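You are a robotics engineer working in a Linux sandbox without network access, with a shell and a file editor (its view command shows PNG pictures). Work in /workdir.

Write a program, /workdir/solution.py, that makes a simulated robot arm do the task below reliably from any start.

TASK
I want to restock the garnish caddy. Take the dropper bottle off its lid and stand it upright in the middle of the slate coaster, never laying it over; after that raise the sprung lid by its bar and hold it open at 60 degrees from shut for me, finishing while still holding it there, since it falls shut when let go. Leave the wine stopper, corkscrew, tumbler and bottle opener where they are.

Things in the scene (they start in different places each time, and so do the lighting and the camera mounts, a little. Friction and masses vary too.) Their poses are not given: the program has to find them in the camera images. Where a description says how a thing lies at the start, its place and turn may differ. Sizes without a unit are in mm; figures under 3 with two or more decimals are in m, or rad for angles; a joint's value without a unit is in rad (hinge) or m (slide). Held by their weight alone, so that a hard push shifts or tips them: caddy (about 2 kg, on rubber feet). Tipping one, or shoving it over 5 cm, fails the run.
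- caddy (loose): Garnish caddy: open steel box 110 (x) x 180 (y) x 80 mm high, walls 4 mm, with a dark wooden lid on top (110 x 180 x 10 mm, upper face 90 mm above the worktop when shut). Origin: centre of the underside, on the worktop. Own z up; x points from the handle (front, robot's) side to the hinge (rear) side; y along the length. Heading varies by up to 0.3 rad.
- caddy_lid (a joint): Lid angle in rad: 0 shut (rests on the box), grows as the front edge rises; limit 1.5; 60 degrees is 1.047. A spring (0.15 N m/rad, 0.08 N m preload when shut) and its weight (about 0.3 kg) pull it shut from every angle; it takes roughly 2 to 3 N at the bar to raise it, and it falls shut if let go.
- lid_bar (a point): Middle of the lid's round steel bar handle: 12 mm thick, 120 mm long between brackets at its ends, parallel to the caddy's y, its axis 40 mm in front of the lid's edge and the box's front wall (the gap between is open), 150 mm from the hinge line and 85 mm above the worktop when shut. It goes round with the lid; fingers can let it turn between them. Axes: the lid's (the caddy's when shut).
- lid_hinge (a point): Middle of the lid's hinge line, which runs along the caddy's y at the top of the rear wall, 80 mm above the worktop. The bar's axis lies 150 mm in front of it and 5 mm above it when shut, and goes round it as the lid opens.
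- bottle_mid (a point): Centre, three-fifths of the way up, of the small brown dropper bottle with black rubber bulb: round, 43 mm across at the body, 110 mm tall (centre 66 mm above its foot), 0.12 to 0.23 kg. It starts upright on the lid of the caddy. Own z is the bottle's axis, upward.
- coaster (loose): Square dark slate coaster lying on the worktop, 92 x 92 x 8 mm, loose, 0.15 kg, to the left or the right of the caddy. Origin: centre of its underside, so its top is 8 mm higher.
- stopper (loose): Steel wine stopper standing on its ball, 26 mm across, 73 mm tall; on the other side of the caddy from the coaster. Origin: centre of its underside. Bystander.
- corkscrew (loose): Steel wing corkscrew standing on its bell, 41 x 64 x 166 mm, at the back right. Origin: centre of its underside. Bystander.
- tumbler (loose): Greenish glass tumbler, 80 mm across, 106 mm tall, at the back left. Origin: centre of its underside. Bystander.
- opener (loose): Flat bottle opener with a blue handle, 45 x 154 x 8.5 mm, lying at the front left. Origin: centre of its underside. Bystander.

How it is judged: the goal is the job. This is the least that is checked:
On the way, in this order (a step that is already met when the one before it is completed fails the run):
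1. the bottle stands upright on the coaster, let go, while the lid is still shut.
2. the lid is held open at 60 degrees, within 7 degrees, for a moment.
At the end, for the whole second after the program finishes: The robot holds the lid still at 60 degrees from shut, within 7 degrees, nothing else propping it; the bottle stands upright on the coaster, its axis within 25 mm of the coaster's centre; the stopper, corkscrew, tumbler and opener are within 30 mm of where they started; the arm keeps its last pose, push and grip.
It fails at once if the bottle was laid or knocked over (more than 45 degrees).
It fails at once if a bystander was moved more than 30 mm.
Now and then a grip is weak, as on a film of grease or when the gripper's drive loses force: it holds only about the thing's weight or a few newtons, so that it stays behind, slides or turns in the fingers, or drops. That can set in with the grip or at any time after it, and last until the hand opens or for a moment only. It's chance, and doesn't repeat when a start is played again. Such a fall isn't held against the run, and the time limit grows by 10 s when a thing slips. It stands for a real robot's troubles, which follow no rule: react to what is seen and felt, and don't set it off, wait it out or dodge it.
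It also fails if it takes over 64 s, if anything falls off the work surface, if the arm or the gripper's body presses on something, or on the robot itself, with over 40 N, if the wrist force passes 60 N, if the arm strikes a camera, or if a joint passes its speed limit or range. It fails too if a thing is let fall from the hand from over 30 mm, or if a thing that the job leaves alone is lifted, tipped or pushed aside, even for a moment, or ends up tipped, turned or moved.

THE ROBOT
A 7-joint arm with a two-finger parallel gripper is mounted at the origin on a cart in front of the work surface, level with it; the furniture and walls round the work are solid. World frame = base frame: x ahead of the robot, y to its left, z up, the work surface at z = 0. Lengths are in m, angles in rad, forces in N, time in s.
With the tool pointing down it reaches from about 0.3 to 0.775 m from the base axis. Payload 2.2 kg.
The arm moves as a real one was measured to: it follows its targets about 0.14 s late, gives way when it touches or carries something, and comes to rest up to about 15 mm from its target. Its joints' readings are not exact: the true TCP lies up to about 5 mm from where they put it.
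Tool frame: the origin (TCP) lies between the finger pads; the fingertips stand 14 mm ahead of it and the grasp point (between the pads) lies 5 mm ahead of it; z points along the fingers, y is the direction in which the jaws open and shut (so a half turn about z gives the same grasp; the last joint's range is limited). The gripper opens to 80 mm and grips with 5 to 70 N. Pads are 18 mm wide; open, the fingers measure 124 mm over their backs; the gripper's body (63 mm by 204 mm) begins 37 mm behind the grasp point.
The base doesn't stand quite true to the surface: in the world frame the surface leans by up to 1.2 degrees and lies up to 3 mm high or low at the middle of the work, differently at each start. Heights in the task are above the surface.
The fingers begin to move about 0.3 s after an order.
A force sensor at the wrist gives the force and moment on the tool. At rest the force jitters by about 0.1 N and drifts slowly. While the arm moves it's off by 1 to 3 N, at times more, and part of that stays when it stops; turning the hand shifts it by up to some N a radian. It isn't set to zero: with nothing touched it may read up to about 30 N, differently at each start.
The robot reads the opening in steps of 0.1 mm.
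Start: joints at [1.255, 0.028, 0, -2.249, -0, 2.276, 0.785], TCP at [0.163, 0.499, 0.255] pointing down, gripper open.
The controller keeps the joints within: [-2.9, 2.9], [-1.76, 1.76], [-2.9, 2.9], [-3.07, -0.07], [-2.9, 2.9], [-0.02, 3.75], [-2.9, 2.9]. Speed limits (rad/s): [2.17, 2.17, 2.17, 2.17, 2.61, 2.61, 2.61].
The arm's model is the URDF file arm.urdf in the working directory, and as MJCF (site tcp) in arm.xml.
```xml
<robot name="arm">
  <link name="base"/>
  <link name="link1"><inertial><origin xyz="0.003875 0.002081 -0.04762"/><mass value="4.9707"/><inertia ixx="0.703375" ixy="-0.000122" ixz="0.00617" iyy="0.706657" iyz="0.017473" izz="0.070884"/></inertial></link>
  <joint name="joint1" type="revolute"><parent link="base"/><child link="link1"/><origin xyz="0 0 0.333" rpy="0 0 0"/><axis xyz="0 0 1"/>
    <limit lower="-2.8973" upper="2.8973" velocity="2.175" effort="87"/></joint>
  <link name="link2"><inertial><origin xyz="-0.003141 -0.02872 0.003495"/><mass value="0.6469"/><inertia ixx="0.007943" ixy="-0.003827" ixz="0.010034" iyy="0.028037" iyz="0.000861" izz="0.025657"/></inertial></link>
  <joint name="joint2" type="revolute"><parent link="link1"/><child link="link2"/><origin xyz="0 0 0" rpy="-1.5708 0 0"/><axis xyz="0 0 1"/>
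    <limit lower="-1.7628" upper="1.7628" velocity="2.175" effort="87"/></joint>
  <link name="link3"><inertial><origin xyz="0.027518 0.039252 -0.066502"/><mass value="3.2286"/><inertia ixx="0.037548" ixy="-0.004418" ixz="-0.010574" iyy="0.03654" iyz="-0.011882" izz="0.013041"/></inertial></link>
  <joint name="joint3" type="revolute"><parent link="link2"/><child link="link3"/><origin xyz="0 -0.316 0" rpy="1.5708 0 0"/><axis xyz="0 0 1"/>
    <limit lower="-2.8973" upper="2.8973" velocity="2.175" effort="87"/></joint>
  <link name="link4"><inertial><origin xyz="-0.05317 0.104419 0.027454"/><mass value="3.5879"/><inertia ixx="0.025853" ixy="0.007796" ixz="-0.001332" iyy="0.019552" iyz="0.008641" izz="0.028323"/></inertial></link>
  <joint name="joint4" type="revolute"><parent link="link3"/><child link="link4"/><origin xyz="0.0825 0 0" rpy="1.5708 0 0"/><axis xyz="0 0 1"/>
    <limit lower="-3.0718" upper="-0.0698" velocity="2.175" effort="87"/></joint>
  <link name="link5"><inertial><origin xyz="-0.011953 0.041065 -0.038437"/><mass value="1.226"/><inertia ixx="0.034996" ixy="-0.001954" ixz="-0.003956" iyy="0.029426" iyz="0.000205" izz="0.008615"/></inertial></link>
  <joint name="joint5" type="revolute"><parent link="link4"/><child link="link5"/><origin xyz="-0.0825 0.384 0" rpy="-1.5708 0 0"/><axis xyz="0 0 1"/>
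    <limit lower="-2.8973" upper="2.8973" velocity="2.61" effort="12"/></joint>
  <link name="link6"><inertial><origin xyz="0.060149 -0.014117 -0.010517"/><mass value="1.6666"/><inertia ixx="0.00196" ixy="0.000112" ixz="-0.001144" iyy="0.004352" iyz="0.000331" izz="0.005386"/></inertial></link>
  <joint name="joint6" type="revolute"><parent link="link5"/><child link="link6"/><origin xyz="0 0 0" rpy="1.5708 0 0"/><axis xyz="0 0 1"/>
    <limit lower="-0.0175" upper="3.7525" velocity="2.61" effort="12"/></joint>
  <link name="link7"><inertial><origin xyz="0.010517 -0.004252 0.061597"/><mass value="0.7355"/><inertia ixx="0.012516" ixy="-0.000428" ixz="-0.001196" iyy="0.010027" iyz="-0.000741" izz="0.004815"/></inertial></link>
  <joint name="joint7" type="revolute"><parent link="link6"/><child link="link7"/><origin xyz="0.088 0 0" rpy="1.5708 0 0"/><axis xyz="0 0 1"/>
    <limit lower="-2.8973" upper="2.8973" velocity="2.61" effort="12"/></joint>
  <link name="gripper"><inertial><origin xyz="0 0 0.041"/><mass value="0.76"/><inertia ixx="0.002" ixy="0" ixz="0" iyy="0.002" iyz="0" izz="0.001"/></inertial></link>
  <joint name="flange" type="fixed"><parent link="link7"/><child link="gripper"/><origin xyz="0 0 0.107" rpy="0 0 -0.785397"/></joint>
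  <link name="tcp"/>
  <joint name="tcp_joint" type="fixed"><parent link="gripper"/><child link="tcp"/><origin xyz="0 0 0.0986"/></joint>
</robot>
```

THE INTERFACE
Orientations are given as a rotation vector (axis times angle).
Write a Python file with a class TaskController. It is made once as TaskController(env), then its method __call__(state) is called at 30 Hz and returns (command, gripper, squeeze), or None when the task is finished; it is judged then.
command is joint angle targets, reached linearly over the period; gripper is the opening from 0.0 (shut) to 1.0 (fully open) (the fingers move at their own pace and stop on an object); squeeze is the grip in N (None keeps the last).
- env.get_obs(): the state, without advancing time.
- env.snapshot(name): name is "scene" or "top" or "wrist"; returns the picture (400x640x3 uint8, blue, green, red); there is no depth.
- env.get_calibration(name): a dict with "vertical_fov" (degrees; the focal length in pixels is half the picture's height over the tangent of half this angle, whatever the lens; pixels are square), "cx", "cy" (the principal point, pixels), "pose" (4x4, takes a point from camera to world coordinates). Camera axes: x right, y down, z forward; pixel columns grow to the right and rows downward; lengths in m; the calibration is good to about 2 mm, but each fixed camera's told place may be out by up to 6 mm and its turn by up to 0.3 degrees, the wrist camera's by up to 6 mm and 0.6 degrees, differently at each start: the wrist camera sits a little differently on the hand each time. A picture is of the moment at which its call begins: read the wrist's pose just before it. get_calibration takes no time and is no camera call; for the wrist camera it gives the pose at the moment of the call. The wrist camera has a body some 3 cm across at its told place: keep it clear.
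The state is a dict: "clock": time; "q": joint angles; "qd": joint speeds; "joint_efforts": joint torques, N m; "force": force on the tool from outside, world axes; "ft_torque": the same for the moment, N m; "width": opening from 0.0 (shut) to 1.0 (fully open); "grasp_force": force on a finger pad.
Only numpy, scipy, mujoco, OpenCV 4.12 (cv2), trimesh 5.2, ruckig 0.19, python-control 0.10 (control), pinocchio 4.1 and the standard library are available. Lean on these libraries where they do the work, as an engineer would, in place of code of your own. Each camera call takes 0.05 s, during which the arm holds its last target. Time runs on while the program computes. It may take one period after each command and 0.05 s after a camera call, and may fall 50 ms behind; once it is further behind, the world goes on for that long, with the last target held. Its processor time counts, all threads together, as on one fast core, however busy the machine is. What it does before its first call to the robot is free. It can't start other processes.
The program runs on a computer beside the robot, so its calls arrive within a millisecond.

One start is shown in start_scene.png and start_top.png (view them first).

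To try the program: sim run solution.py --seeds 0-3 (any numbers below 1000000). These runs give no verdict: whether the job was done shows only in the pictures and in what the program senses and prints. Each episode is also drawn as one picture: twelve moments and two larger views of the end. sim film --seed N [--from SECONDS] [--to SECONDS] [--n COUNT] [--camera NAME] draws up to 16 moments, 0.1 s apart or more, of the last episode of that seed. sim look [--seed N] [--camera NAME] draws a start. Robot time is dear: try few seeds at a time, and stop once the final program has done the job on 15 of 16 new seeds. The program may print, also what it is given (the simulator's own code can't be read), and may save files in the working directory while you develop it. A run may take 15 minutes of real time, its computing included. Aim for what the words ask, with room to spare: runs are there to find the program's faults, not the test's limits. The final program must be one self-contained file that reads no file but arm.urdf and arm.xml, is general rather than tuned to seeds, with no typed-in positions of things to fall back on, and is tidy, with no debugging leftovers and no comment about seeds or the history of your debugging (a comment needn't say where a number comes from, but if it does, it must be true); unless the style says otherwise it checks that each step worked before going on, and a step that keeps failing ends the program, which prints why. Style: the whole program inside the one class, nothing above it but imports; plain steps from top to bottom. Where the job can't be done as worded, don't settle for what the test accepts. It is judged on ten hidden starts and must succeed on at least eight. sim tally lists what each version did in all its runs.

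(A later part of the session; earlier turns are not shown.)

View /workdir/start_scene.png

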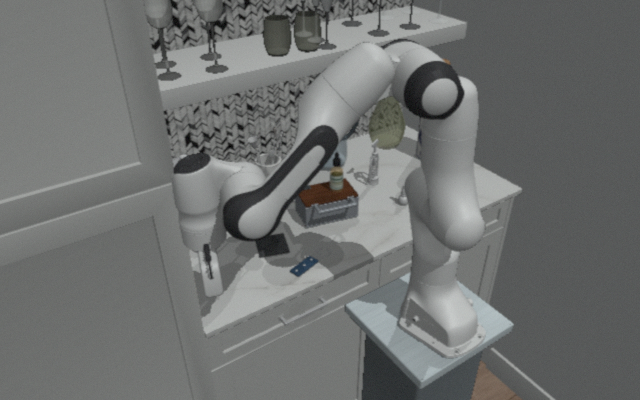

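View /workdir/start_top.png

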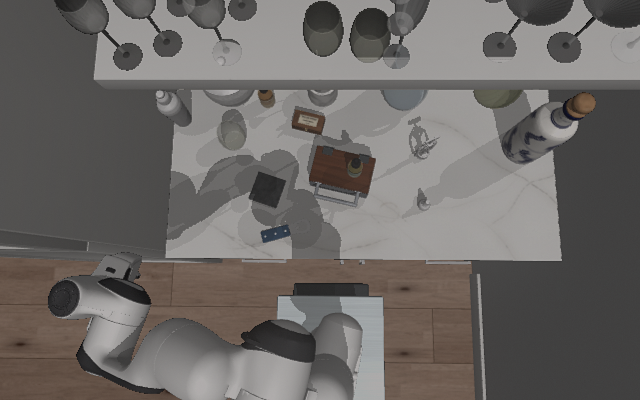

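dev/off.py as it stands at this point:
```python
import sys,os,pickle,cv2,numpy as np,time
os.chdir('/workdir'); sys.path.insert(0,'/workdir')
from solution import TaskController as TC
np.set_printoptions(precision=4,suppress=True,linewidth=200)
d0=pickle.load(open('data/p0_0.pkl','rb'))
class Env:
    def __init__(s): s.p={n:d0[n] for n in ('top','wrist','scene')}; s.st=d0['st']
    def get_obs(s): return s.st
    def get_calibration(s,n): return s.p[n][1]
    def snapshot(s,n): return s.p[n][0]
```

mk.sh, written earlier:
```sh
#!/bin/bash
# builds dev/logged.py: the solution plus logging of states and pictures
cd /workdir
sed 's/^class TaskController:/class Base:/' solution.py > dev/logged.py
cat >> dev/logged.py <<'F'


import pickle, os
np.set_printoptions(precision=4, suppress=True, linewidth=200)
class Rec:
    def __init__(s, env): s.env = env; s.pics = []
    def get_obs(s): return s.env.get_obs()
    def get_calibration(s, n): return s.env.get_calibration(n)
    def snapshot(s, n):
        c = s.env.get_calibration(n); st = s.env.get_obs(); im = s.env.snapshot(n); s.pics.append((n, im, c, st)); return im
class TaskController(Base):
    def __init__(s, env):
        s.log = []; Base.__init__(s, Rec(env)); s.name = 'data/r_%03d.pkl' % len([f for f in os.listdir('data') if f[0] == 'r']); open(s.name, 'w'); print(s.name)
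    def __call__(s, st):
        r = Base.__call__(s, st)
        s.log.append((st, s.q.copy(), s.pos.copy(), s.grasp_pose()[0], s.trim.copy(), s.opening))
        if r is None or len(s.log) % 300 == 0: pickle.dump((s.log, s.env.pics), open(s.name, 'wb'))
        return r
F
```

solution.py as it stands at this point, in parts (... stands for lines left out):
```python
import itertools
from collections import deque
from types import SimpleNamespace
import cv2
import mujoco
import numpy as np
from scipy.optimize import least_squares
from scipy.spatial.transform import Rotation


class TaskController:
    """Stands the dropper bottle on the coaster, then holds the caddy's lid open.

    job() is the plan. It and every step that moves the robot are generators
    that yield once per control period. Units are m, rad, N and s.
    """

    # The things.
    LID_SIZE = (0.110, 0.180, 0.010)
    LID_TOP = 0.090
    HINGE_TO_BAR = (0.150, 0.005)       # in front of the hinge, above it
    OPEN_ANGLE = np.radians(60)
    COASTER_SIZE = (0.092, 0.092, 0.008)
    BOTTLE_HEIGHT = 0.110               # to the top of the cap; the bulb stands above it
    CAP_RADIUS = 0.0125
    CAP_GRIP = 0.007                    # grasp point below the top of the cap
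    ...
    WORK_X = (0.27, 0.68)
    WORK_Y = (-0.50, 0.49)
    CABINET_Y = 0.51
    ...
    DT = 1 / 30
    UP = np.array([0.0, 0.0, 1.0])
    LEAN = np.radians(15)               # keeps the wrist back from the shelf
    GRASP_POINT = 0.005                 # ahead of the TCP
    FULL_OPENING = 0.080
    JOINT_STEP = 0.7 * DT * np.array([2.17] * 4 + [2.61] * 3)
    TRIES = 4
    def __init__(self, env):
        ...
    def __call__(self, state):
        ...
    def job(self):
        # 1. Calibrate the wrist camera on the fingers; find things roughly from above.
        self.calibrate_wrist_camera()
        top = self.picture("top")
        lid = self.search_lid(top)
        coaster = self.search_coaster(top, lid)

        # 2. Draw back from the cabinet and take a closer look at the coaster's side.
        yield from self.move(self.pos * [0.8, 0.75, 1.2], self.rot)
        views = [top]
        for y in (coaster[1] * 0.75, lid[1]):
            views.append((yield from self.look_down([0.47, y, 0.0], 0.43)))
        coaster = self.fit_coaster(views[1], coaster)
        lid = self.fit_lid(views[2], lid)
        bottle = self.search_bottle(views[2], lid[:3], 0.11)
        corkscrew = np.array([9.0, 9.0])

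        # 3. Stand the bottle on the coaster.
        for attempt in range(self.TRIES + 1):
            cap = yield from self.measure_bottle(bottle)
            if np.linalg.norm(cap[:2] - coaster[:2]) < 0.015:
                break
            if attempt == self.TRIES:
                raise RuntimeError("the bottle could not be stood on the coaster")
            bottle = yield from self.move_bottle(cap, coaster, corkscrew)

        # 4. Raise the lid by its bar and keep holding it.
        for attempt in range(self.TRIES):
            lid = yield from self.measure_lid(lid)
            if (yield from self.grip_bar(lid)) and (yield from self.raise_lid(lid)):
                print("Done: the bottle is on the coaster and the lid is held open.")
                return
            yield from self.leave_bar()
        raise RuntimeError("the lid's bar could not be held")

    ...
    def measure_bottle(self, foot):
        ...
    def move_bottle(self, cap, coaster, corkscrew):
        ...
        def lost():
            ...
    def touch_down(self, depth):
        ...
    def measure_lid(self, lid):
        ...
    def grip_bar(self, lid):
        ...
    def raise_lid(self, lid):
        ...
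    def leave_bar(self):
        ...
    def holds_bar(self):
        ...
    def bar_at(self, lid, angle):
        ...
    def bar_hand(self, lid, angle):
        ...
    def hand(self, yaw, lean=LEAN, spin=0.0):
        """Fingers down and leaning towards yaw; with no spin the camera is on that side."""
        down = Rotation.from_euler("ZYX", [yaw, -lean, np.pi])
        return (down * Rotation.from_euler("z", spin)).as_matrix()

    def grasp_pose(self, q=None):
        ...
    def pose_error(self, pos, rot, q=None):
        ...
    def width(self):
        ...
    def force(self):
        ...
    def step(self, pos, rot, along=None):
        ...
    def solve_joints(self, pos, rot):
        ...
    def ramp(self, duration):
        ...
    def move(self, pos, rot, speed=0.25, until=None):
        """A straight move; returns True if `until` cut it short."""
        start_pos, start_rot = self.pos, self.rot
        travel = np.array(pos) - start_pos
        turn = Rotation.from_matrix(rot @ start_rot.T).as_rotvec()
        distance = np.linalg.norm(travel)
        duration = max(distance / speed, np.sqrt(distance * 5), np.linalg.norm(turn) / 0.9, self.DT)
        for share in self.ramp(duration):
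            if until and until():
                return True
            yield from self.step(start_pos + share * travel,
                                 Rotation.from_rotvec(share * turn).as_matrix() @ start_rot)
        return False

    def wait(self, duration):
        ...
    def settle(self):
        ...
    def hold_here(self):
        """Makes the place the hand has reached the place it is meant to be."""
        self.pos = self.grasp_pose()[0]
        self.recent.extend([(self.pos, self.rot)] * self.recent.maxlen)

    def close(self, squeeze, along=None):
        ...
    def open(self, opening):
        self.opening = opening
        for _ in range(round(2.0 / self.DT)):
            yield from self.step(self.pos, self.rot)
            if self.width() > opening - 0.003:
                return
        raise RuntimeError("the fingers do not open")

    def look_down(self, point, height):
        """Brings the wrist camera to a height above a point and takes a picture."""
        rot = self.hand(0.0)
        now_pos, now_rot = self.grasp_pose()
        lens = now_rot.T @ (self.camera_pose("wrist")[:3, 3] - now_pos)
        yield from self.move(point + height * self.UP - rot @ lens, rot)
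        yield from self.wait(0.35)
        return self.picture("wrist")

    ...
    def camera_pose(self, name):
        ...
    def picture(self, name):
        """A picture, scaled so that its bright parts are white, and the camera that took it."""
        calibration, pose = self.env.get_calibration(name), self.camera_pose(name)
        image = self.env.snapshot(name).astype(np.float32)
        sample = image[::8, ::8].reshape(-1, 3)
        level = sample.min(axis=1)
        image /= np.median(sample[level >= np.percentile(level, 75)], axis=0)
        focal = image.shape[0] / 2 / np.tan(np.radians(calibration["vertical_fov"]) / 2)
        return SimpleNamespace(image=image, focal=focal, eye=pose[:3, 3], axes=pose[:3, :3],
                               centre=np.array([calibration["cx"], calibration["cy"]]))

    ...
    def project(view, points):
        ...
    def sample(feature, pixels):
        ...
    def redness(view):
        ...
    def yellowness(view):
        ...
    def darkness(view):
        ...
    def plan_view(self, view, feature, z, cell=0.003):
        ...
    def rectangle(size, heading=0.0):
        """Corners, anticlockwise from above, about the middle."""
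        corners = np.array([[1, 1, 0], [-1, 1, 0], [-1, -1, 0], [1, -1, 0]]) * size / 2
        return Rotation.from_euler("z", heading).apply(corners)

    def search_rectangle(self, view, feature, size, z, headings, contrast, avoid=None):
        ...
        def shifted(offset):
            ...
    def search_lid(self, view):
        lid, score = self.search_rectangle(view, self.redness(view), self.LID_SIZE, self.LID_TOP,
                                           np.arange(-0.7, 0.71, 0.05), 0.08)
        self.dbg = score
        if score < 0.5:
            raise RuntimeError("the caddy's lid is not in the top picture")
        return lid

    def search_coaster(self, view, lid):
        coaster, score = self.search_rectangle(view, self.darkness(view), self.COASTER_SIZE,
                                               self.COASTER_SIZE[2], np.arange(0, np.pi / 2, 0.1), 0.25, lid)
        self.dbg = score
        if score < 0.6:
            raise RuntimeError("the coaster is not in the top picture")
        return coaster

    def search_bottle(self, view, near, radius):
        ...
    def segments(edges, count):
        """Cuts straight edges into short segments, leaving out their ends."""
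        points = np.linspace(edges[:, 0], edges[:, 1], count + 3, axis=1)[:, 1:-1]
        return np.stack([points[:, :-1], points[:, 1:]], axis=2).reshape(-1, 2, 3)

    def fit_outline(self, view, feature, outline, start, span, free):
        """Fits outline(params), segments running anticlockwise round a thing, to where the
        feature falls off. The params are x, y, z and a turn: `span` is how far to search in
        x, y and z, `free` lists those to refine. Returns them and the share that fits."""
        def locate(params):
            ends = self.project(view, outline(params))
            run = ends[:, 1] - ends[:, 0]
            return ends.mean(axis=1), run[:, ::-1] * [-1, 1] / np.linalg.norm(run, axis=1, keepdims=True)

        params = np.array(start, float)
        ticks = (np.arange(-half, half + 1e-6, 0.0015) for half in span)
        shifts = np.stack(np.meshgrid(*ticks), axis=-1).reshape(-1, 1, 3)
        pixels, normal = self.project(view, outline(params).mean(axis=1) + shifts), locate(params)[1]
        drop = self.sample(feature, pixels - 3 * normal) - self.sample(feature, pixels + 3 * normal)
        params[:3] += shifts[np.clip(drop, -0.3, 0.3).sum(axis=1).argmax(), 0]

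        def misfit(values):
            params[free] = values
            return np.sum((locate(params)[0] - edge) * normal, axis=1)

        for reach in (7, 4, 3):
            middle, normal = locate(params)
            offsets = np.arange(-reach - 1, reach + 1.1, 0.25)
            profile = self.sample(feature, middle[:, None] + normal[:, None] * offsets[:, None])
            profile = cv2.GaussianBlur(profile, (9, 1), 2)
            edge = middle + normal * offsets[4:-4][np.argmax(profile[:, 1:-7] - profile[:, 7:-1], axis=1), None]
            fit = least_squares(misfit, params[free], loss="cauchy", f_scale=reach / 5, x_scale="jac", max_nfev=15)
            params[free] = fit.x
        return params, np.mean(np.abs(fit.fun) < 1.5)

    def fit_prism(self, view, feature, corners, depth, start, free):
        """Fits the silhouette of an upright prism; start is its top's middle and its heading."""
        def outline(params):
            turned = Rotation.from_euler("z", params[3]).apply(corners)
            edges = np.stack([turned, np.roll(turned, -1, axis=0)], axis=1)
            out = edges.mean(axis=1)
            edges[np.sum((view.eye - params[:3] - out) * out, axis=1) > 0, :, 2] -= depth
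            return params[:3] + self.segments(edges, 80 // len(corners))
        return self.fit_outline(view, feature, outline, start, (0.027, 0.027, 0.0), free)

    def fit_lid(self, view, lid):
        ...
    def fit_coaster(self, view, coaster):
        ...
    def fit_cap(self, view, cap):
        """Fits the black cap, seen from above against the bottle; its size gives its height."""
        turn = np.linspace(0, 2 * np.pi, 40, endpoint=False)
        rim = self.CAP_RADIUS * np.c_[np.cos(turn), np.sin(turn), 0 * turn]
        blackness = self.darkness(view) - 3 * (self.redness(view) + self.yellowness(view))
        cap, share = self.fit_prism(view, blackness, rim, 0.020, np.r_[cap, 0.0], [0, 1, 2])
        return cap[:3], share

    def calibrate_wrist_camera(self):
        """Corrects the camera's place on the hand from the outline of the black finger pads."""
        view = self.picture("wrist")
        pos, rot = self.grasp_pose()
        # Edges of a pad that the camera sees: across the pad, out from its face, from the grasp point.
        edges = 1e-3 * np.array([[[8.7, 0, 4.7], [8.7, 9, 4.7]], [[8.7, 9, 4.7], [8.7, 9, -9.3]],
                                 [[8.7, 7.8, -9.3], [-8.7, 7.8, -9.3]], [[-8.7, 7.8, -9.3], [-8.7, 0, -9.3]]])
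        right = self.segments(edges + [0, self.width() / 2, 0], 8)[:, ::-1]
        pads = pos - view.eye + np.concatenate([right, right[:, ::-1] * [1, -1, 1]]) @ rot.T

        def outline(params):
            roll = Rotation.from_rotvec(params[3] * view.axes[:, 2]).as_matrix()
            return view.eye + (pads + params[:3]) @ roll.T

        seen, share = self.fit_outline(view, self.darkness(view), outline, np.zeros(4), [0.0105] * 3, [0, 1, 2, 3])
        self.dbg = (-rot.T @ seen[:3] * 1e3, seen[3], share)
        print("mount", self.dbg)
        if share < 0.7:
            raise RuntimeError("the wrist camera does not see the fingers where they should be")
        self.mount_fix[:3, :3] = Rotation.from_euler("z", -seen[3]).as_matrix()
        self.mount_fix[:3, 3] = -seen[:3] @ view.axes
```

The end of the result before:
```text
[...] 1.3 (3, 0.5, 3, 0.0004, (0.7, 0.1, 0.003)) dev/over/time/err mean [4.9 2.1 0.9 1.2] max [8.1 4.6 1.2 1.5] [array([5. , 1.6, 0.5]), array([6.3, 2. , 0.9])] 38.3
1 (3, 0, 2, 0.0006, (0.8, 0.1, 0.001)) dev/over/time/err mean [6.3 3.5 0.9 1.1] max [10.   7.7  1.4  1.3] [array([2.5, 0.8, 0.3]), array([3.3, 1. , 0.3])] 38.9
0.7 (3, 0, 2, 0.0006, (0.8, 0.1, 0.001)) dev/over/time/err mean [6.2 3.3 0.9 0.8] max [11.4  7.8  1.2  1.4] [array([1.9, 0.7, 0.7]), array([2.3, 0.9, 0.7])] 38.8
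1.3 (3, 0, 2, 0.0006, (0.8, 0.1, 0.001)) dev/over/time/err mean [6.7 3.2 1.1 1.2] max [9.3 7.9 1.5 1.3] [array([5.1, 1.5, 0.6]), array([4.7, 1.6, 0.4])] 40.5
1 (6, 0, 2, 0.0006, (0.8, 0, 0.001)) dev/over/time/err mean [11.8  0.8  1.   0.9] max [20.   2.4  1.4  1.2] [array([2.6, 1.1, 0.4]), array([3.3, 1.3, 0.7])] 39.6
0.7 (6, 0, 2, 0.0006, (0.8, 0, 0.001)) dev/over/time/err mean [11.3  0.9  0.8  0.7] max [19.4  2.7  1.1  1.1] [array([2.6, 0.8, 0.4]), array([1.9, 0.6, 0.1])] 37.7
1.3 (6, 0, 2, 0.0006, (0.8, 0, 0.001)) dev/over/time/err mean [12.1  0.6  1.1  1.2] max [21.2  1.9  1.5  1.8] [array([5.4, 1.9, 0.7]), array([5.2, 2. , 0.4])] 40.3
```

```bash
cd /workdir; cat > solution.py <<'E'
from collections import deque
from types import SimpleNamespace

import cv2
import mujoco
import numpy as np
from scipy.optimize import least_squares
from scipy.spatial.transform import Rotation


class TaskController:
    """Stands the dropper bottle on the coaster, then holds the caddy's lid open.

    job() is the plan. It and every step that moves the robot are generators that
    yield once per control period. Units are m, rad, N and s. The lid and the coaster
    are each held as (x, y, z, heading) of the middle of their upper outline.
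    """

    # The things.
    LID_SIZE = np.array([0.110, 0.180, 0.0])
    LID_RIM = 0.087                                 # height of the lid's rounded edge
    LID_TOP = 0.090
    HINGE_HEIGHT = 0.080
    HINGE_TO_BAR = np.array([-0.150, 0.0, 0.005])
    OPEN_ANGLE = np.radians(60)
    COASTER_SIZE = np.array([0.092, 0.092, 0.0])
    COASTER_TOP = 0.008
    CAP_TOP = 0.110                                 # above the bottle's foot; the bulb is higher
    CAP_RADIUS = 0.0124
    GRIP_HEIGHT = 0.103                             # on the cap, with the palm clear of the bulb
    CORKSCREW_RADIUS = 0.035

    # The room: the part of the worktop that is searched, and the cabinet to its left.
    WORK_X = (0.25, 0.69)
    WORK_Y = (-0.50, 0.50)
    CABINET_Y = 0.51

    # The robot.
    DT = 1 / 30
    UP = np.array([0.0, 0.0, 1.0])
    LEAN = np.radians(15)                           # keeps the wrist back from the shelf
    GRASP_POINT = 0.005                             # ahead of the TCP
    FULL_OPENING = 0.080
    JOINT_STEP = 0.7 * DT * np.array([2.17] * 4 + [2.61] * 3)
    JOINT_FRICTION = np.array([0.85, 1.05, 0.5, 0.65, 0.65, 0.15, 0.3])
    JOINT_STIFFNESS = np.diag([40.0, 30.0, 50.0, 25.0, 35.0, 25.0, 10.0])
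    HAND_STIFFNESS = np.diag([380.0] * 3 + [14.0] * 3)
    TRIES = 4

    def __init__(self, env):
        self.env = env
        self.model = mujoco.MjModel.from_xml_path("arm.xml")
        self.data = mujoco.MjData(self.model)
        self.state = env.get_obs()
        self.q = self.command = np.array(self.state["q"])
        self.pos, self.rot = self.grasp_pose()      # where the hand is meant to be
        self.recent = deque([(self.pos, self.rot)], maxlen=4)
        self.trim = np.zeros(6)
        self.sliding = np.zeros(7)
        self.forces = deque(maxlen=4)
        self.no_load = np.zeros(3)
        self.opening, self.squeeze = self.FULL_OPENING, 20.0
        self.mount_fix = np.eye(4)
        self.steps = self.job()

    def __call__(self, state):
        self.state = state
        self.forces.append(np.array(state["force"]))
        try:
            next(self.steps)
        except StopIteration:
            return None
        except RuntimeError as why:
            print(f"Stopped: {why}.")
            return None
        return self.command, self.opening / self.FULL_OPENING, self.squeeze

    # ------------------------------------------------------------------ the plan

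    def job(self):
        # 1. Calibrate the wrist camera on the fingers; find the lid and coaster from above.
        self.calibrate_wrist_camera()
        top = self.picture("top")
        lid = self.search_lid(top)
        coaster = self.search_coaster(top, lid)

        # 2. Draw back from the cabinet and look closer at both, from left to right.
        yield from self.move(self.pos + [0.0, -0.13, 0.06], self.rot)
        spots = {"lid": [lid[0] - 0.02, lid[1], 0.0],
                 "coaster": [np.clip(coaster[0], 0.44, 0.52), 0.8 * coaster[1], 0.0]}
        views = {}
        for name in sorted(spots, key=lambda name: -spots[name][1]):
            views[name] = yield from self.look_down(spots[name], 0.43)
        lid = self.fit_lid(views["lid"], lid)
        worktop = lid[2] - self.LID_RIM
        coaster = self.fit_coaster(views["coaster"], coaster + [0.0, 0.0, worktop, 0.0])
        foot = self.search_bottle(views["lid"], lid[:2], lid)
        corkscrew = self.search_corkscrew([top, *views.values()], lid)

        # 3. Stand the bottle on the coaster, looking afresh after every try.
        for tried in range(self.TRIES + 1):
            foot, view = yield from self.measure_bottle(foot, corkscrew)
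            if np.linalg.norm(foot - coaster[:3]) < 0.03:
                coaster = self.fit_coaster(view, coaster)
                if np.linalg.norm(foot[:2] - coaster[:2]) < 0.015:
                    break
            if tried == self.TRIES:
                raise RuntimeError("the bottle could not be stood on the coaster")
            if (yield from self.move_bottle(foot, coaster[:3], corkscrew, worktop)):
                foot = coaster[:3]
            else:
                print("The grip on the bottle failed; looking for it again.")
                view = yield from self.look_down([*self.pos[:2], 0.0], 0.40, self.clear_yaw(self.pos, corkscrew))
                foot = self.search_bottle(view, view.eye[:2], lid)

        # 4. Raise the lid by its bar and keep holding it.
        for _ in range(self.TRIES):
            lid = yield from self.measure_lid(lid)
            if (yield from self.grip_bar(lid)) and (yield from self.raise_lid(lid)):
                print(f"Done: the bottle stands on the coaster and the lid is held at "
                      f"{np.degrees(self.lid_angle(lid)):.0f} degrees.")
                return
            print("The grip on the bar failed; taking it again.")
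            yield from self.leave_bar(lid)
        raise RuntimeError("the lid could not be held open")

    # ---------------------------------------------------------------- the bottle

    def measure_bottle(self, foot, corkscrew):
        """Looks straight down on the standing bottle; returns its foot and the picture."""
        expected = foot[2]
        for _ in range(3):
            view = yield from self.look_down(foot, self.CAP_TOP + 0.16, self.clear_yaw(foot, corkscrew))
            cap, share = self.fit_cap(view, foot + self.CAP_TOP * self.UP)
            print("cap", cap, share, view.eye)
            upright = share > 0.7 and abs(cap[2] - self.CAP_TOP - expected) < 0.02
            if upright and np.linalg.norm(cap[:2] - view.eye[:2]) < 0.02:
                return cap - self.CAP_TOP * self.UP, view
            foot = np.r_[cap[:2], expected]
        raise RuntimeError("the bottle is not seen standing upright")

    def move_bottle(self, foot, goal, corkscrew, worktop):
        """One try at carrying the bottle by its cap; says whether it was set down at the goal."""
        grip, release = foot + self.GRIP_HEIGHT * self.UP, goal + self.GRIP_HEIGHT * self.UP
        rot = self.hand(self.clear_yaw(foot, corkscrew))
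        goal_rot = self.hand(self.clear_yaw(goal, corkscrew))
        passing = np.linalg.norm(np.linspace(foot, goal)[:, :2] - corkscrew, axis=1).min()
        clearance = 0.195 if passing < self.CORKSCREW_RADIUS + 0.045 else 0.135   # corkscrew, else tumbler
        height = worktop + clearance + self.GRIP_HEIGHT

        def dropped():
            return not self.holds(2 * self.CAP_RADIUS)

        def failing():
            return dropped() or not self.grip_is_firm()

        self.opening = 0.056
        yield from self.move(grip + 0.06 * self.UP, rot)
        yield from self.approach(grip, rot)
        yield from self.close(30.0)
        print("grip", self.state["clock"], self.width(), self.state["grasp_force"], self.pose_error(grip, rot))
        placed = False
        if (yield from self.move([*grip[:2], height], rot, until=failing)):
            yield from self.move(grip, rot, until=dropped)
        else:
            yield from self.move([*release[:2], height], goal_rot, until=dropped)
            yield from self.move(release + 0.018 * self.UP, goal_rot, until=dropped)
            placed = yield from self.touch_down(0.04, dropped)
        print("down", self.state["clock"], placed, self.grasp_pose()[0] - release)
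        yield from self.open(0.052)
        yield from self.move(self.pos + 0.065 * self.UP, self.rot)
        return placed

    def touch_down(self, depth, dropped):
        """Lowers the hand until what it holds is borne from below; says whether it is."""
        yield from self.wait(0.35)
        hanging = self.force()
        creep = 0.025 * self.DT
        for _ in range(round(depth / creep)):
            if dropped():
                return False
            yield from self.step(self.pos - creep * self.UP, self.rot)
            if (self.force() - hanging)[2] > 3.0:
                self.hold_here()
                return True
        raise RuntimeError("the bottle does not meet the coaster")

    def clear_yaw(self, point, corkscrew):
        """The hand's heading over a point that keeps its body off the corkscrew and the cabinet."""
        size, back = np.array([0.080, 0.204, 0.0]), np.array([0.018, 0.0, 0.0])

        def room(yaw):
            turn = Rotation.from_euler("z", yaw)
            local = turn.inv().apply([*(corkscrew - point[:2]), 0.0]) + back
            to_corkscrew = np.linalg.norm(np.maximum(np.abs(local) - size / 2, 0)) - self.CORKSCREW_RADIUS
            to_cabinet = self.CABINET_Y - point[1] - turn.apply(self.rectangle(size) - back)[:, 1].max()
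            return min(to_corkscrew, to_cabinet, 0.04) - 0.01 * abs(yaw)

        return max(np.linspace(-1.2, 1.2, 25), key=room)

    # ------------------------------------------------------------------- the lid

    def measure_lid(self, lid):
        """Hovers over the bar, with the hand turned for it, and measures the shut lid."""
        self.opening = 0.034
        hover = self.bar_at(lid, 0.0) + [0.02, 0.0, 0.13]
        yield from self.move([*self.pos[:2], max(self.pos[2], hover[2])], self.rot)
        yield from self.move(hover, self.bar_hand(lid, 0.0))
        yield from self.wait(0.3)
        return self.fit_lid(self.picture("wrist"), lid)

    def grip_bar(self, lid):
        bar, rot = self.bar_at(lid, 0.0), self.bar_hand(lid, 0.0)
        yield from self.move(bar - 0.04 * rot[:, 2], rot)
        yield from self.approach(bar, rot)
        yield from self.close(15.0, along=self.UP)
        print("bar", self.state["clock"], self.width(), self.force() - self.no_load, self.pose_error(bar, rot))
        return self.holds_bar()

    def raise_lid(self, lid):
        """Opens the lid; says whether it is then held at the angle with the arm at rest."""
        def failing():
            return not (self.holds_bar() and self.grip_is_firm())

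        angles = self.OPEN_ANGLE * np.r_[self.ramp(3.0), np.ones(20)]
        if (yield from self.swing_lid(lid, angles, until=failing)):
            return False
        for _ in range(round(0.5 / self.DT)):
            yield
        print("end", self.state["clock"], self.grasp_pose()[0] - self.pos, self.force() - self.no_load, self.width()); self.picture("wrist"); self.picture("top")
        return not failing() and abs(self.lid_angle(lid) - self.OPEN_ANGLE) < np.radians(3)

    def leave_bar(self, lid):
        """Lowers the lid, if its bar is still between the fingers, and lets go."""
        angle = self.lid_angle(lid)
        yield from self.swing_lid(lid, angle * (1 - self.ramp(0.5 + 1.5 * abs(angle))),
                                  until=lambda: not self.holds_bar())
        yield from self.open(0.034)
        yield from self.move(self.pos - 0.04 * self.rot[:, 2], self.rot)

    def swing_lid(self, lid, angles, until):
        """Steers the bar round the hinge; returns True if `until` cut it short."""
        for angle in angles:
            if until():
                return True
            bar = self.bar_at(lid, angle)
            along = self.bar_at(lid, angle + 1e-3) - bar
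            yield from self.step(bar, self.bar_hand(lid, angle), along / np.linalg.norm(along))
        return False

    def holds_bar(self):
        return self.holds(0.012)

    def hinge(self, lid):
        offset = [self.LID_SIZE[0] / 2, 0.0, self.HINGE_HEIGHT - self.LID_RIM]
        return lid[:3] + Rotation.from_euler("z", lid[3]).apply(offset)

    def bar_at(self, lid, angle):
        return self.hinge(lid) + Rotation.from_euler("ZY", [lid[3], angle]).apply(self.HINGE_TO_BAR)

    def lid_angle(self, lid):
        """The lid's angle, given that its bar is between the fingers."""
        arm = Rotation.from_euler("z", -lid[3]).apply(self.grasp_pose()[0] - self.hinge(lid))
        return np.arctan2(arm[2], -arm[0]) - np.arctan2(self.HINGE_TO_BAR[2], -self.HINGE_TO_BAR[0])

    def bar_hand(self, lid, angle):
        """Jaws across the bar, leaning further as it rises so that it comes to rest on a finger."""
        return self.hand(lid[3], self.LEAN + angle / 4, spin=-np.pi / 2)

    # ------------------------------------------------------------------ the hand

    def hand(self, yaw, lean=LEAN, spin=0.0):
        """Fingers down and leaning towards yaw; with no spin the camera is on that side."""
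        down = Rotation.from_euler("ZYX", [yaw, -lean, np.pi])
        return (down * Rotation.from_euler("z", spin)).as_matrix()

    def width(self):
        return self.state["width"] * self.FULL_OPENING

    def force(self):
        return np.mean(self.forces, axis=0)

    def holds(self, thickness):
        return abs(self.width() - thickness) < 0.004

    def grip_is_firm(self):
        return self.state["grasp_force"] > 0.5 * self.squeeze

    def close(self, squeeze, along=None):
        """Closes the fingers until they have stopped."""
        self.opening, self.squeeze = 0.0, squeeze
        widths = deque(maxlen=5)
        for tick in range(round(2.0 / self.DT)):
            yield from self.step(self.pos, self.rot, along)
            widths.append(self.width())
            if tick * self.DT > 0.55 and np.ptp(widths) < 0.0003:
                return

    def open(self, opening):
        self.opening = opening
        for _ in range(round(2.0 / self.DT)):
            yield from self.step(self.pos, self.rot)
            if self.width() > opening - 0.003:
                return
        raise RuntimeError("the fingers do not open")

    # ------------------------------------------------------------------- the arm

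    def grasp_pose(self, q=None):
        self.data.qpos[:] = self.state["q"] if q is None else q
        mujoco.mj_kinematics(self.model, self.data)
        rot = self.data.site_xmat[0].reshape(3, 3).copy()
        return self.data.site_xpos[0] + self.GRASP_POINT * rot[:, 2], rot

    def pose_error(self, pos, rot, q=None):
        now_pos, now_rot = self.grasp_pose(q)
        return np.r_[pos - now_pos, Rotation.from_matrix(rot @ now_rot.T).as_rotvec()]

    def step(self, pos, rot, along=None):
        """One period towards a pose, with PI feedback on the pose asked for a moment ago.

        With `along`, position is held in that direction only and force is relieved across it.
        """
        error = self.pose_error(*self.recent[0])
        if along is not None:
            push = self.force() - self.no_load
            error[:3] = along * (error[:3] @ along) + 0.0005 * (push - along * (push @ along))
        limit = np.repeat([0.025, 0.08], 3)
        self.trim = np.clip(self.trim + 3.0 * self.DT * error, -limit, limit)
        fix = self.trim + 0.5 * error
        self.pos, self.rot = np.array(pos, float), rot
        self.recent.append((self.pos, rot))
        self.drive_joints(self.pos + fix[:3], Rotation.from_rotvec(fix[3:]).as_matrix() @ rot)
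        yield

    def drive_joints(self, pos, rot):
        """Inverse kinematics, plus a lead on the targets for the joints' lag and friction."""
        q, jac = self.q.copy(), np.zeros((6, 7))
        for _ in range(2):
            error = self.pose_error(pos, rot, q)
            mujoco.mj_comPos(self.model, self.data)
            mujoco.mj_jacSite(self.model, self.data, jac[:3], jac[3:], 0)
            q += jac.T @ np.linalg.solve(jac @ jac.T + 1e-4 * np.eye(6), error)
        low, high = self.model.jnt_range.T
        change = np.clip(q, low + 0.08, high - 0.08) - self.q
        change /= max(1.0, np.max(np.abs(change) / self.JOINT_STEP))
        self.q = self.q + change
        self.sliding = np.clip(self.sliding + change / 0.002, -1, 1)
        stiffness = self.JOINT_STIFFNESS + jac.T @ self.HAND_STIFFNESS @ jac
        lead = 0.08 * change / self.DT + np.linalg.solve(stiffness, self.JOINT_FRICTION * self.sliding)
        self.command = self.command + np.clip(self.q + lead - self.command, -self.JOINT_STEP, self.JOINT_STEP)

    def ramp(self, duration):
        count = int(np.ceil(duration / self.DT))
        return (1 - np.cos(np.pi * np.arange(1, count + 1) / count)) / 2

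    def move(self, pos, rot, speed=0.25, until=None):
        """A straight move; returns True if `until` cut it short."""
        start_pos, start_rot = self.pos, self.rot
        travel = np.array(pos) - start_pos
        turn = Rotation.from_matrix(rot @ start_rot.T).as_rotvec()
        distance = np.linalg.norm(travel)
        duration = max(distance / speed, np.sqrt(5 * distance), np.linalg.norm(turn) / 0.8, self.DT)
        for share in self.ramp(duration):
            if until and until():
                return True
            yield from self.step(start_pos + share * travel,
                                 Rotation.from_rotvec(share * turn).as_matrix() @ start_rot)
        return False

    def wait(self, duration):
        for _ in range(round(duration / self.DT)):
            yield from self.step(self.pos, self.rot)

    def approach(self, pos, rot):
        """The last, slow stretch to a grip: stops at a bump, then settles on the spot."""
        yield from self.wait(0.2)
        free = self.force()
        if (yield from self.move(pos, rot, 0.06, until=lambda: np.linalg.norm(self.force() - free) > 8.0)):
            self.hold_here()
        steady = 0
        for _ in range(round(1.5 / self.DT)):
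            yield from self.step(self.pos, rot)
            steady = steady + 1 if np.linalg.norm(self.pose_error(self.pos, rot)[:3]) < 0.0015 else 0
            if steady > 5:
                break
        self.no_load = self.force()

    def hold_here(self):
        """Makes the place the hand has reached the place it is meant to be."""
        self.pos = self.grasp_pose()[0]
        self.recent.extend([(self.pos, self.rot)] * self.recent.maxlen)

    def look_down(self, point, height, yaw=0.0):
        """Brings the wrist camera to a height above a point and takes a picture."""
        rot = self.hand(yaw)
        now_pos, now_rot = self.grasp_pose()
        lens = now_rot.T @ (self.camera_pose("wrist")[:3, 3] - now_pos)
        yield from self.move(point + height * self.UP - rot @ lens, rot)
        yield from self.wait(0.3)
        return self.picture("wrist")

    # ------------------------------------------------------------------ pictures

    def camera_pose(self, name):
        pose = np.array(self.env.get_calibration(name)["pose"])
        return pose @ self.mount_fix if name == "wrist" else pose

    def picture(self, name):
        """A picture, scaled so that its bright parts are white, and the camera that took it."""
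        calibration, pose = self.env.get_calibration(name), self.camera_pose(name)
        image = self.env.snapshot(name).astype(np.float32)
        sample = image[::8, ::8].reshape(-1, 3)
        level = sample.min(axis=1)
        image /= np.median(sample[level >= np.percentile(level, 75)], axis=0)
        focal = image.shape[0] / 2 / np.tan(np.radians(calibration["vertical_fov"]) / 2)
        return SimpleNamespace(image=image, focal=focal, eye=pose[:3, 3], axes=pose[:3, :3],
                               centre=np.array([calibration["cx"], calibration["cy"]]))

    @staticmethod
    def project(view, points):
        local = (points - view.eye) @ view.axes
        return view.centre + view.focal * local[..., :2] / local[..., 2:]

    @staticmethod
    def sample(feature, pixels):
        return cv2.remap(feature, pixels.astype(np.float32), None, cv2.INTER_LINEAR,
                         borderMode=cv2.BORDER_REPLICATE)

    @staticmethod
    def redness(view):
        blue, green, red = cv2.split(view.image)
        return (red - green) / (red + green + blue + 0.15)

    @staticmethod
    def yellowness(view):
        blue, green, red = cv2.split(view.image)
        return np.minimum(green - blue, 2 * green - blue - red) / (red + green + blue + 0.15)

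    @staticmethod
    def darkness(view):
        blue, green, red = cv2.split(view.image)
        return -np.log(np.maximum(np.maximum(blue, green), red) + 0.05)

    # ------------------------------------------------------------ finding things

    def grid(self, z, cell):
        """Points on a level grid over the worktop."""
        x, y = np.meshgrid(np.arange(*self.WORK_X, cell), np.arange(*self.WORK_Y, cell), indexing="ij")
        return np.dstack([x, y, np.full_like(x, z)])

    @staticmethod
    def rectangle(size, heading=0.0):
        """Corners, anticlockwise from above, about the middle."""
        corners = np.array([[1, 1, 0], [-1, 1, 0], [-1, -1, 0], [1, -1, 0]]) * size / 2
        return Rotation.from_euler("z", heading).apply(corners)

    def over_lid(self, points, lid, margin=0.0):
        local = (points - lid[:3]) @ Rotation.from_euler("z", lid[3]).as_matrix()
        return np.all(np.abs(local[..., :2]) < self.LID_SIZE[:2] / 2 + margin, axis=-1)

    def search_rectangle(self, view, feature, size, z, headings, lid=None):
        """Where the feature falls off all round a level rectangle, and the share that does."""
        cell, border, contrast = 0.003, 45, 0.25
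        grid = self.grid(z, cell)
        padded = np.pad(self.sample(feature, self.project(view, grid)), border, mode="edge")
        allowed = True if lid is None else ~self.over_lid(grid, lid, 0.03)

        def shifted(offset):
            row, col = np.round(offset[:2] / cell).astype(int) + border
            return padded[row:row + grid.shape[0], col:col + grid.shape[1]]

        found, best = None, 0.0
        for heading in headings:
            corners = self.rectangle(size, heading)
            score = 0.0
            for a, b in zip(corners, np.roll(corners, -1, axis=0)):
                out = 0.005 * (a + b) / np.linalg.norm(a + b)
                for point in np.linspace(a, b, 10)[1:-1]:
                    score += np.clip(shifted(point - out) - shifted(point + out), -contrast, contrast)
            score = score * allowed / (32 * contrast)
            if score.max() > best:
                found, best = np.r_[grid.reshape(-1, 3)[score.argmax()], heading], score.max()
        return found, best

    def search_lid(self, view):
        lid, share = self.search_rectangle(view, 4 * self.redness(view), self.LID_SIZE, self.LID_RIM,
                                           np.arange(-0.7, 0.71, 0.05))
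        if share < 0.45:
            raise RuntimeError("the caddy's lid is not in the top picture")
        return lid

    def search_coaster(self, view, lid):
        coaster, share = self.search_rectangle(view, self.darkness(view), self.COASTER_SIZE, self.COASTER_TOP,
                                               np.arange(0, np.pi / 2, 0.1), lid)
        if share < 0.6:
            raise RuntimeError("the coaster is not in the top picture")
        return coaster

    def search_bottle(self, view, near, lid):
        """Roughly where the bottle's foot is, on the lid or off it, by its yellow contents."""
        yellow = np.clip(self.yellowness(view), 0.0, 0.1)
        for support in (self.LID_TOP, 0.0):
            z = lid[2] - self.LID_RIM + support
            grid = self.grid(z + 0.05, 0.003)
            score = cv2.GaussianBlur(self.sample(yellow, self.project(view, grid)), None, 6)
            score *= np.linalg.norm(grid[..., :2] - near, axis=2) < 0.13
            foot = np.r_[grid.reshape(-1, 3)[score.argmax(), :2], z]
            if self.over_lid(foot, lid):
                break
        print("bottle", foot, score.max())
        if score.max() < 0.005:
            raise RuntimeError("the bottle is not in the wrist picture")
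        return foot

    def search_corkscrew(self, views, lid):
        return np.array([9.0, 9.0])

    # ---------------------------------------------------------- measuring things

    @staticmethod
    def segments(edges, count):
        """Cuts straight edges into short segments, leaving out their ends."""
        points = np.linspace(edges[:, 0], edges[:, 1], count + 3, axis=1)[:, 1:-1]
        return np.stack([points[:, :-1], points[:, 1:]], axis=2).reshape(-1, 2, 3)

    def fit_outline(self, view, feature, outline, start, span, free):
        """Fits outline(params), segments running anticlockwise round a thing, to where the
        feature falls off. The params are x, y, z and a turn: `span` is how far to search in
        x, y and z, `free` lists those to refine. Returns them and the share that fits."""
        def locate(params):
            ends = self.project(view, outline(params))
            run = ends[:, 1] - ends[:, 0]
            return ends.mean(axis=1), run[:, ::-1] * [-1, 1] / np.linalg.norm(run, axis=1, keepdims=True)

        def misfit(values):
            params[free] = values
            return np.sum((locate(params)[0] - edge) * normal, axis=1)

        params = np.array(start, float)
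        ticks = (np.arange(-half, half + 1e-6, 0.0015) for half in span)
        shifts = np.stack(np.meshgrid(*ticks), axis=-1).reshape(-1, 1, 3)
        pixels, normal = self.project(view, outline(params).mean(axis=1) + shifts), locate(params)[1]
        drop = self.sample(feature, pixels - 3 * normal) - self.sample(feature, pixels + 3 * normal)
        params[:3] += shifts[np.clip(drop, -0.3, 0.3).sum(axis=1).argmax(), 0]

        for reach in (7, 4, 3):
            middle, normal = locate(params)
            offsets = np.arange(-reach - 1, reach + 1.1, 0.25)
            profile = self.sample(feature, middle[:, None] + normal[:, None] * offsets[:, None])
            profile = cv2.GaussianBlur(profile, (9, 1), 2)
            steepest = np.argmax(profile[:, 1:-7] - profile[:, 7:-1], axis=1)
            edge = middle + normal * offsets[4 + steepest, None]
            fit = least_squares(misfit, params[free], loss="cauchy", f_scale=reach / 5, x_scale="jac", max_nfev=15)
            params[free] = fit.x
        return params, np.mean(np.abs(fit.fun) < 1.5)

    def fit_prism(self, view, feature, corners, depth, start, free):
        """Fits the silhouette of an upright prism; start is its top's middle and its heading."""
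        def outline(params):
            turned = Rotation.from_euler("z", params[3]).apply(corners)
            edges = np.stack([turned, np.roll(turned, -1, axis=0)], axis=1)
            out = edges.mean(axis=1)
            facing = np.sum((view.eye - params[:3] - out) * out, axis=1) > 0
            edges[facing, :, 2] -= depth
            return params[:3] + self.segments(edges, 80 // len(corners))

        return self.fit_outline(view, feature, outline, start, (0.027, 0.027, 0.0), free)

    def fit_lid(self, view, lid):
        corners = self.rectangle(self.LID_SIZE)
        lid, share = self.fit_prism(view, 4 * self.redness(view), corners, 0.002, lid, [0, 1, 2, 3])
        print("lid", lid, share)
        if share < 0.5:
            raise RuntimeError("the shut lid is not seen where it should be")
        return lid

    def fit_coaster(self, view, coaster):
        corners = self.rectangle(self.COASTER_SIZE)
        coaster, share = self.fit_prism(view, self.darkness(view), corners, self.COASTER_TOP, coaster, [0, 1, 3])
        print("coaster", coaster, share)
        if share < 0.35:
            raise RuntimeError("the coaster is not seen where it should be")
        return coaster

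    def fit_cap(self, view, cap):
        """Fits the black cap, seen from above against the bottle; its size gives its height."""
        turn = np.linspace(0, 2 * np.pi, 40, endpoint=False)
        rim = self.CAP_RADIUS * np.c_[np.cos(turn), np.sin(turn), 0 * turn]
        blackness = self.darkness(view) - 3 * (self.redness(view) + self.yellowness(view))
        cap, share = self.fit_prism(view, blackness, rim, 0.020, np.r_[cap, 0.0], [0, 1, 2])
        return cap[:3], share

    def calibrate_wrist_camera(self):
        """Corrects the camera's place on the hand from the outline of the black finger pads."""
        view = self.picture("wrist")
        pos, rot = self.grasp_pose()
        # The edges of a pad that the camera sees: tool axes, in mm from the middle of its face.
        edges = 1e-3 * np.array([[[8.7, 0, 2], [8.7, 9, 2]], [[8.7, 9, 2], [8.7, 9, -12]],
                                 [[8.7, 7.8, -12], [-8.7, 7.8, -12]], [[-8.7, 7.8, -12], [-8.7, 0, -12]]])
        right = self.segments(edges + [0, self.width() / 2, 0], 8)[:, ::-1]
        pads = pos - view.eye + np.concatenate([right, right[:, ::-1] * [1, -1, 1]]) @ rot.T

        def outline(params):
            roll = Rotation.from_rotvec(params[3] * view.axes[:, 2]).as_matrix()
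            return view.eye + (pads + params[:3]) @ roll.T

        seen, share = self.fit_outline(view, self.darkness(view), outline, np.zeros(4), [0.009] * 3, [0, 1, 2, 3])
        print("mount", -rot.T @ seen[:3] * 1e3, seen[3], share)
        if share < 0.7:
            raise RuntimeError("the wrist camera does not see the fingers where they should be")
        self.mount_fix[:3, :3] = Rotation.from_euler("z", -seen[3]).as_matrix()
        self.mount_fix[:3, 3] = -seen[:3] @ view.axes
E
dev/mk.sh; sed 's/        # 3. Stand the bottle.*/        return/' dev/logged.py > dev/survey.py; sim run dev/survey.py --seeds 24,25,32,44,48,57,20,3 2>&1 | grep -v drawn
```

```text
seed 24: ran (6.1 s)
  peaks (forces smoothed over 0.04 s; joint_speed as a share of its limit): {'wrist_N': 1.59, 'joint_speed': 0.44}
  printed:
    data/r_003.pkl
    mount [-3.8801  4.1845 -3.5402] -0.0051319206672757935 1.0
    lid [ 0.525  -0.084   0.0864  0.1854] 0.95
    coaster [ 0.5477 -0.344   0.0074  0.3867] 1.0
    bottle [ 0.511  -0.056   0.0894] 0.01576449
seed 25: ran (6.03 s)
  peaks (forces smoothed over 0.04 s; joint_speed as a share of its limit): {'wrist_N': 1.58, 'joint_speed': 0.44}
  printed:
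    data/r_002.pkl
    mount [ 2.912   3.4043 -0.5573] -0.0069640512197582044 1.0
    lid [ 0.4984 -0.1164  0.0872  0.141 ] 0.9625
    coaster [ 0.36   -0.3141  0.0082  0.9134] 1.0
    bottle [ 0.505  -0.125   0.0902] 0.02281479
seed 32: ran (6.1 s, 0.07 s of it while the program computed)
  peaks (forces smoothed over 0.04 s; joint_speed as a share of its limit): {'wrist_N': 1.63, 'joint_speed': 0.44}
  printed:
    data/r_004.pkl
    mount [-0.3972 -0.038   1.2467] 0.004709194337701901 1.0
    lid [ 0.5466 -0.0509  0.0888 -0.2127] 0.925
    coaster [ 0.5564 -0.2932  0.0098  0.0239] 1.0
    bottle [ 0.544  -0.029   0.0918] 0.016890356
seed 44: ran (6.1 s)
  peaks (forces smoothed over 0.04 s; joint_speed as a share of its limit): {'wrist_N': 1.62, 'joint_speed': 0.44}
  printed:
    data/r_005.pkl
    mount [0.2849 3.4374 2.6492] 0.0020374339844002986 1.0
    lid [ 0.5187 -0.1302  0.0874  0.4306] 0.9625
    coaster [ 0.4241 -0.31    0.0084  0.4422] 1.0
    bottle [ 0.505  -0.119   0.0904] 0.014600767
seed 48: ran (6.1 s)
  peaks (forces smoothed over 0.04 s; joint_speed as a share of its limit): {'wrist_N': 1.59, 'joint_speed': 0.44}
  printed:
    data/r_006.pkl
    mount [-4.1834  3.0664 -3.5228] 0.002773015321681539 1.0
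    lid [ 0.5107 -0.0872  0.0853 -0.0141] 0.9625
    coaster [ 0.4718 -0.3349  0.0063  0.1149] 1.0
    bottle [ 0.496  -0.056   0.0883] 0.020821635
seed 57: ran (5.77 s)
  peaks (forces smoothed over 0.04 s; joint_speed as a share of its limit): {'wrist_N': 1.6, 'joint_speed': 0.44}
  printed:
    data/r_007.pkl
    mount [-3.2139 -0.2782  2.6482] 0.0017895099270445116 1.0
    lid [ 0.528   0.0432  0.0871 -0.3387] 1.0
    coaster [ 0.5544 -0.1967  0.0081  0.1658] 1.0
    bottle [0.529  0.052  0.0901] 0.01677042
seed 20: ran (6.2 s, 0.07 s of it while the program computed)
  peaks (forces smoothed over 0.04 s; joint_speed as a share of its limit): {'wrist_N': 1.63, 'joint_speed': 0.44}
  printed:
    data/r_008.pkl
    mount [-0.2744 -0.6046  1.0187] -0.00406823354633115 1.0
    lid [ 0.5292 -0.0718  0.089   0.1273] 0.975
    coaster [ 0.337  -0.3125  0.01    0.3708] 0.7625
    bottle [ 0.535 -0.062  0.092] 0.017181044
seed 3: ran (6.17 s)
  peaks (forces smoothed over 0.04 s; joint_speed as a share of its limit): {'wrist_N': 1.58, 'joint_speed': 0.44}
  printed:
    data/r_009.pkl
    mount [-0.2708 -0.5787  1.1451] -0.003846439269497589 1.0
    lid [ 0.5441 -0.0904  0.0848  0.1502] 0.9875
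    coaster [ 0.4931 -0.3379  0.0058  0.4694] 1.0
    bottle [ 0.535  -0.116   0.0878] 0.021563336
8 run
```

```bash
cd /workdir/dev; cat > t9.py <<'E'
from off import *
import io,contextlib
def load(k):
    l,p=pickle.load(open('data/r_%03d.pkl'%k,'rb')); e=Env(); e.p['wrist']=p[0][1:3]; e.st=p[0][3]; c=TC(e)
    with contextlib.redirect_stdout(io.StringIO()): c.calibrate_wrist_camera()
    V=[]
    for x in p[1:]: e.p[x[0]]=x[1:3]; V.append(c.picture(x[0]))
    return c,V,p[1:]
if __name__=='__main__':
    rows=[]
    for k in range(2,10):
        c,V,p=load(k); rows.append(np.hstack([cv2.resize(p[0][1][90:270,290:490],(267,240)),cv2.resize(p[1][1],(384,240)),cv2.resize(p[2][1],(384,240))]))
    cv2.imwrite('m.png',cv2.convertScaleAbs(np.vstack([np.hstack(rows[i:i+2]) for i in range(0,8,2)]),alpha=1.3))
E
python3 t9.py
```

View /workdir/m.png

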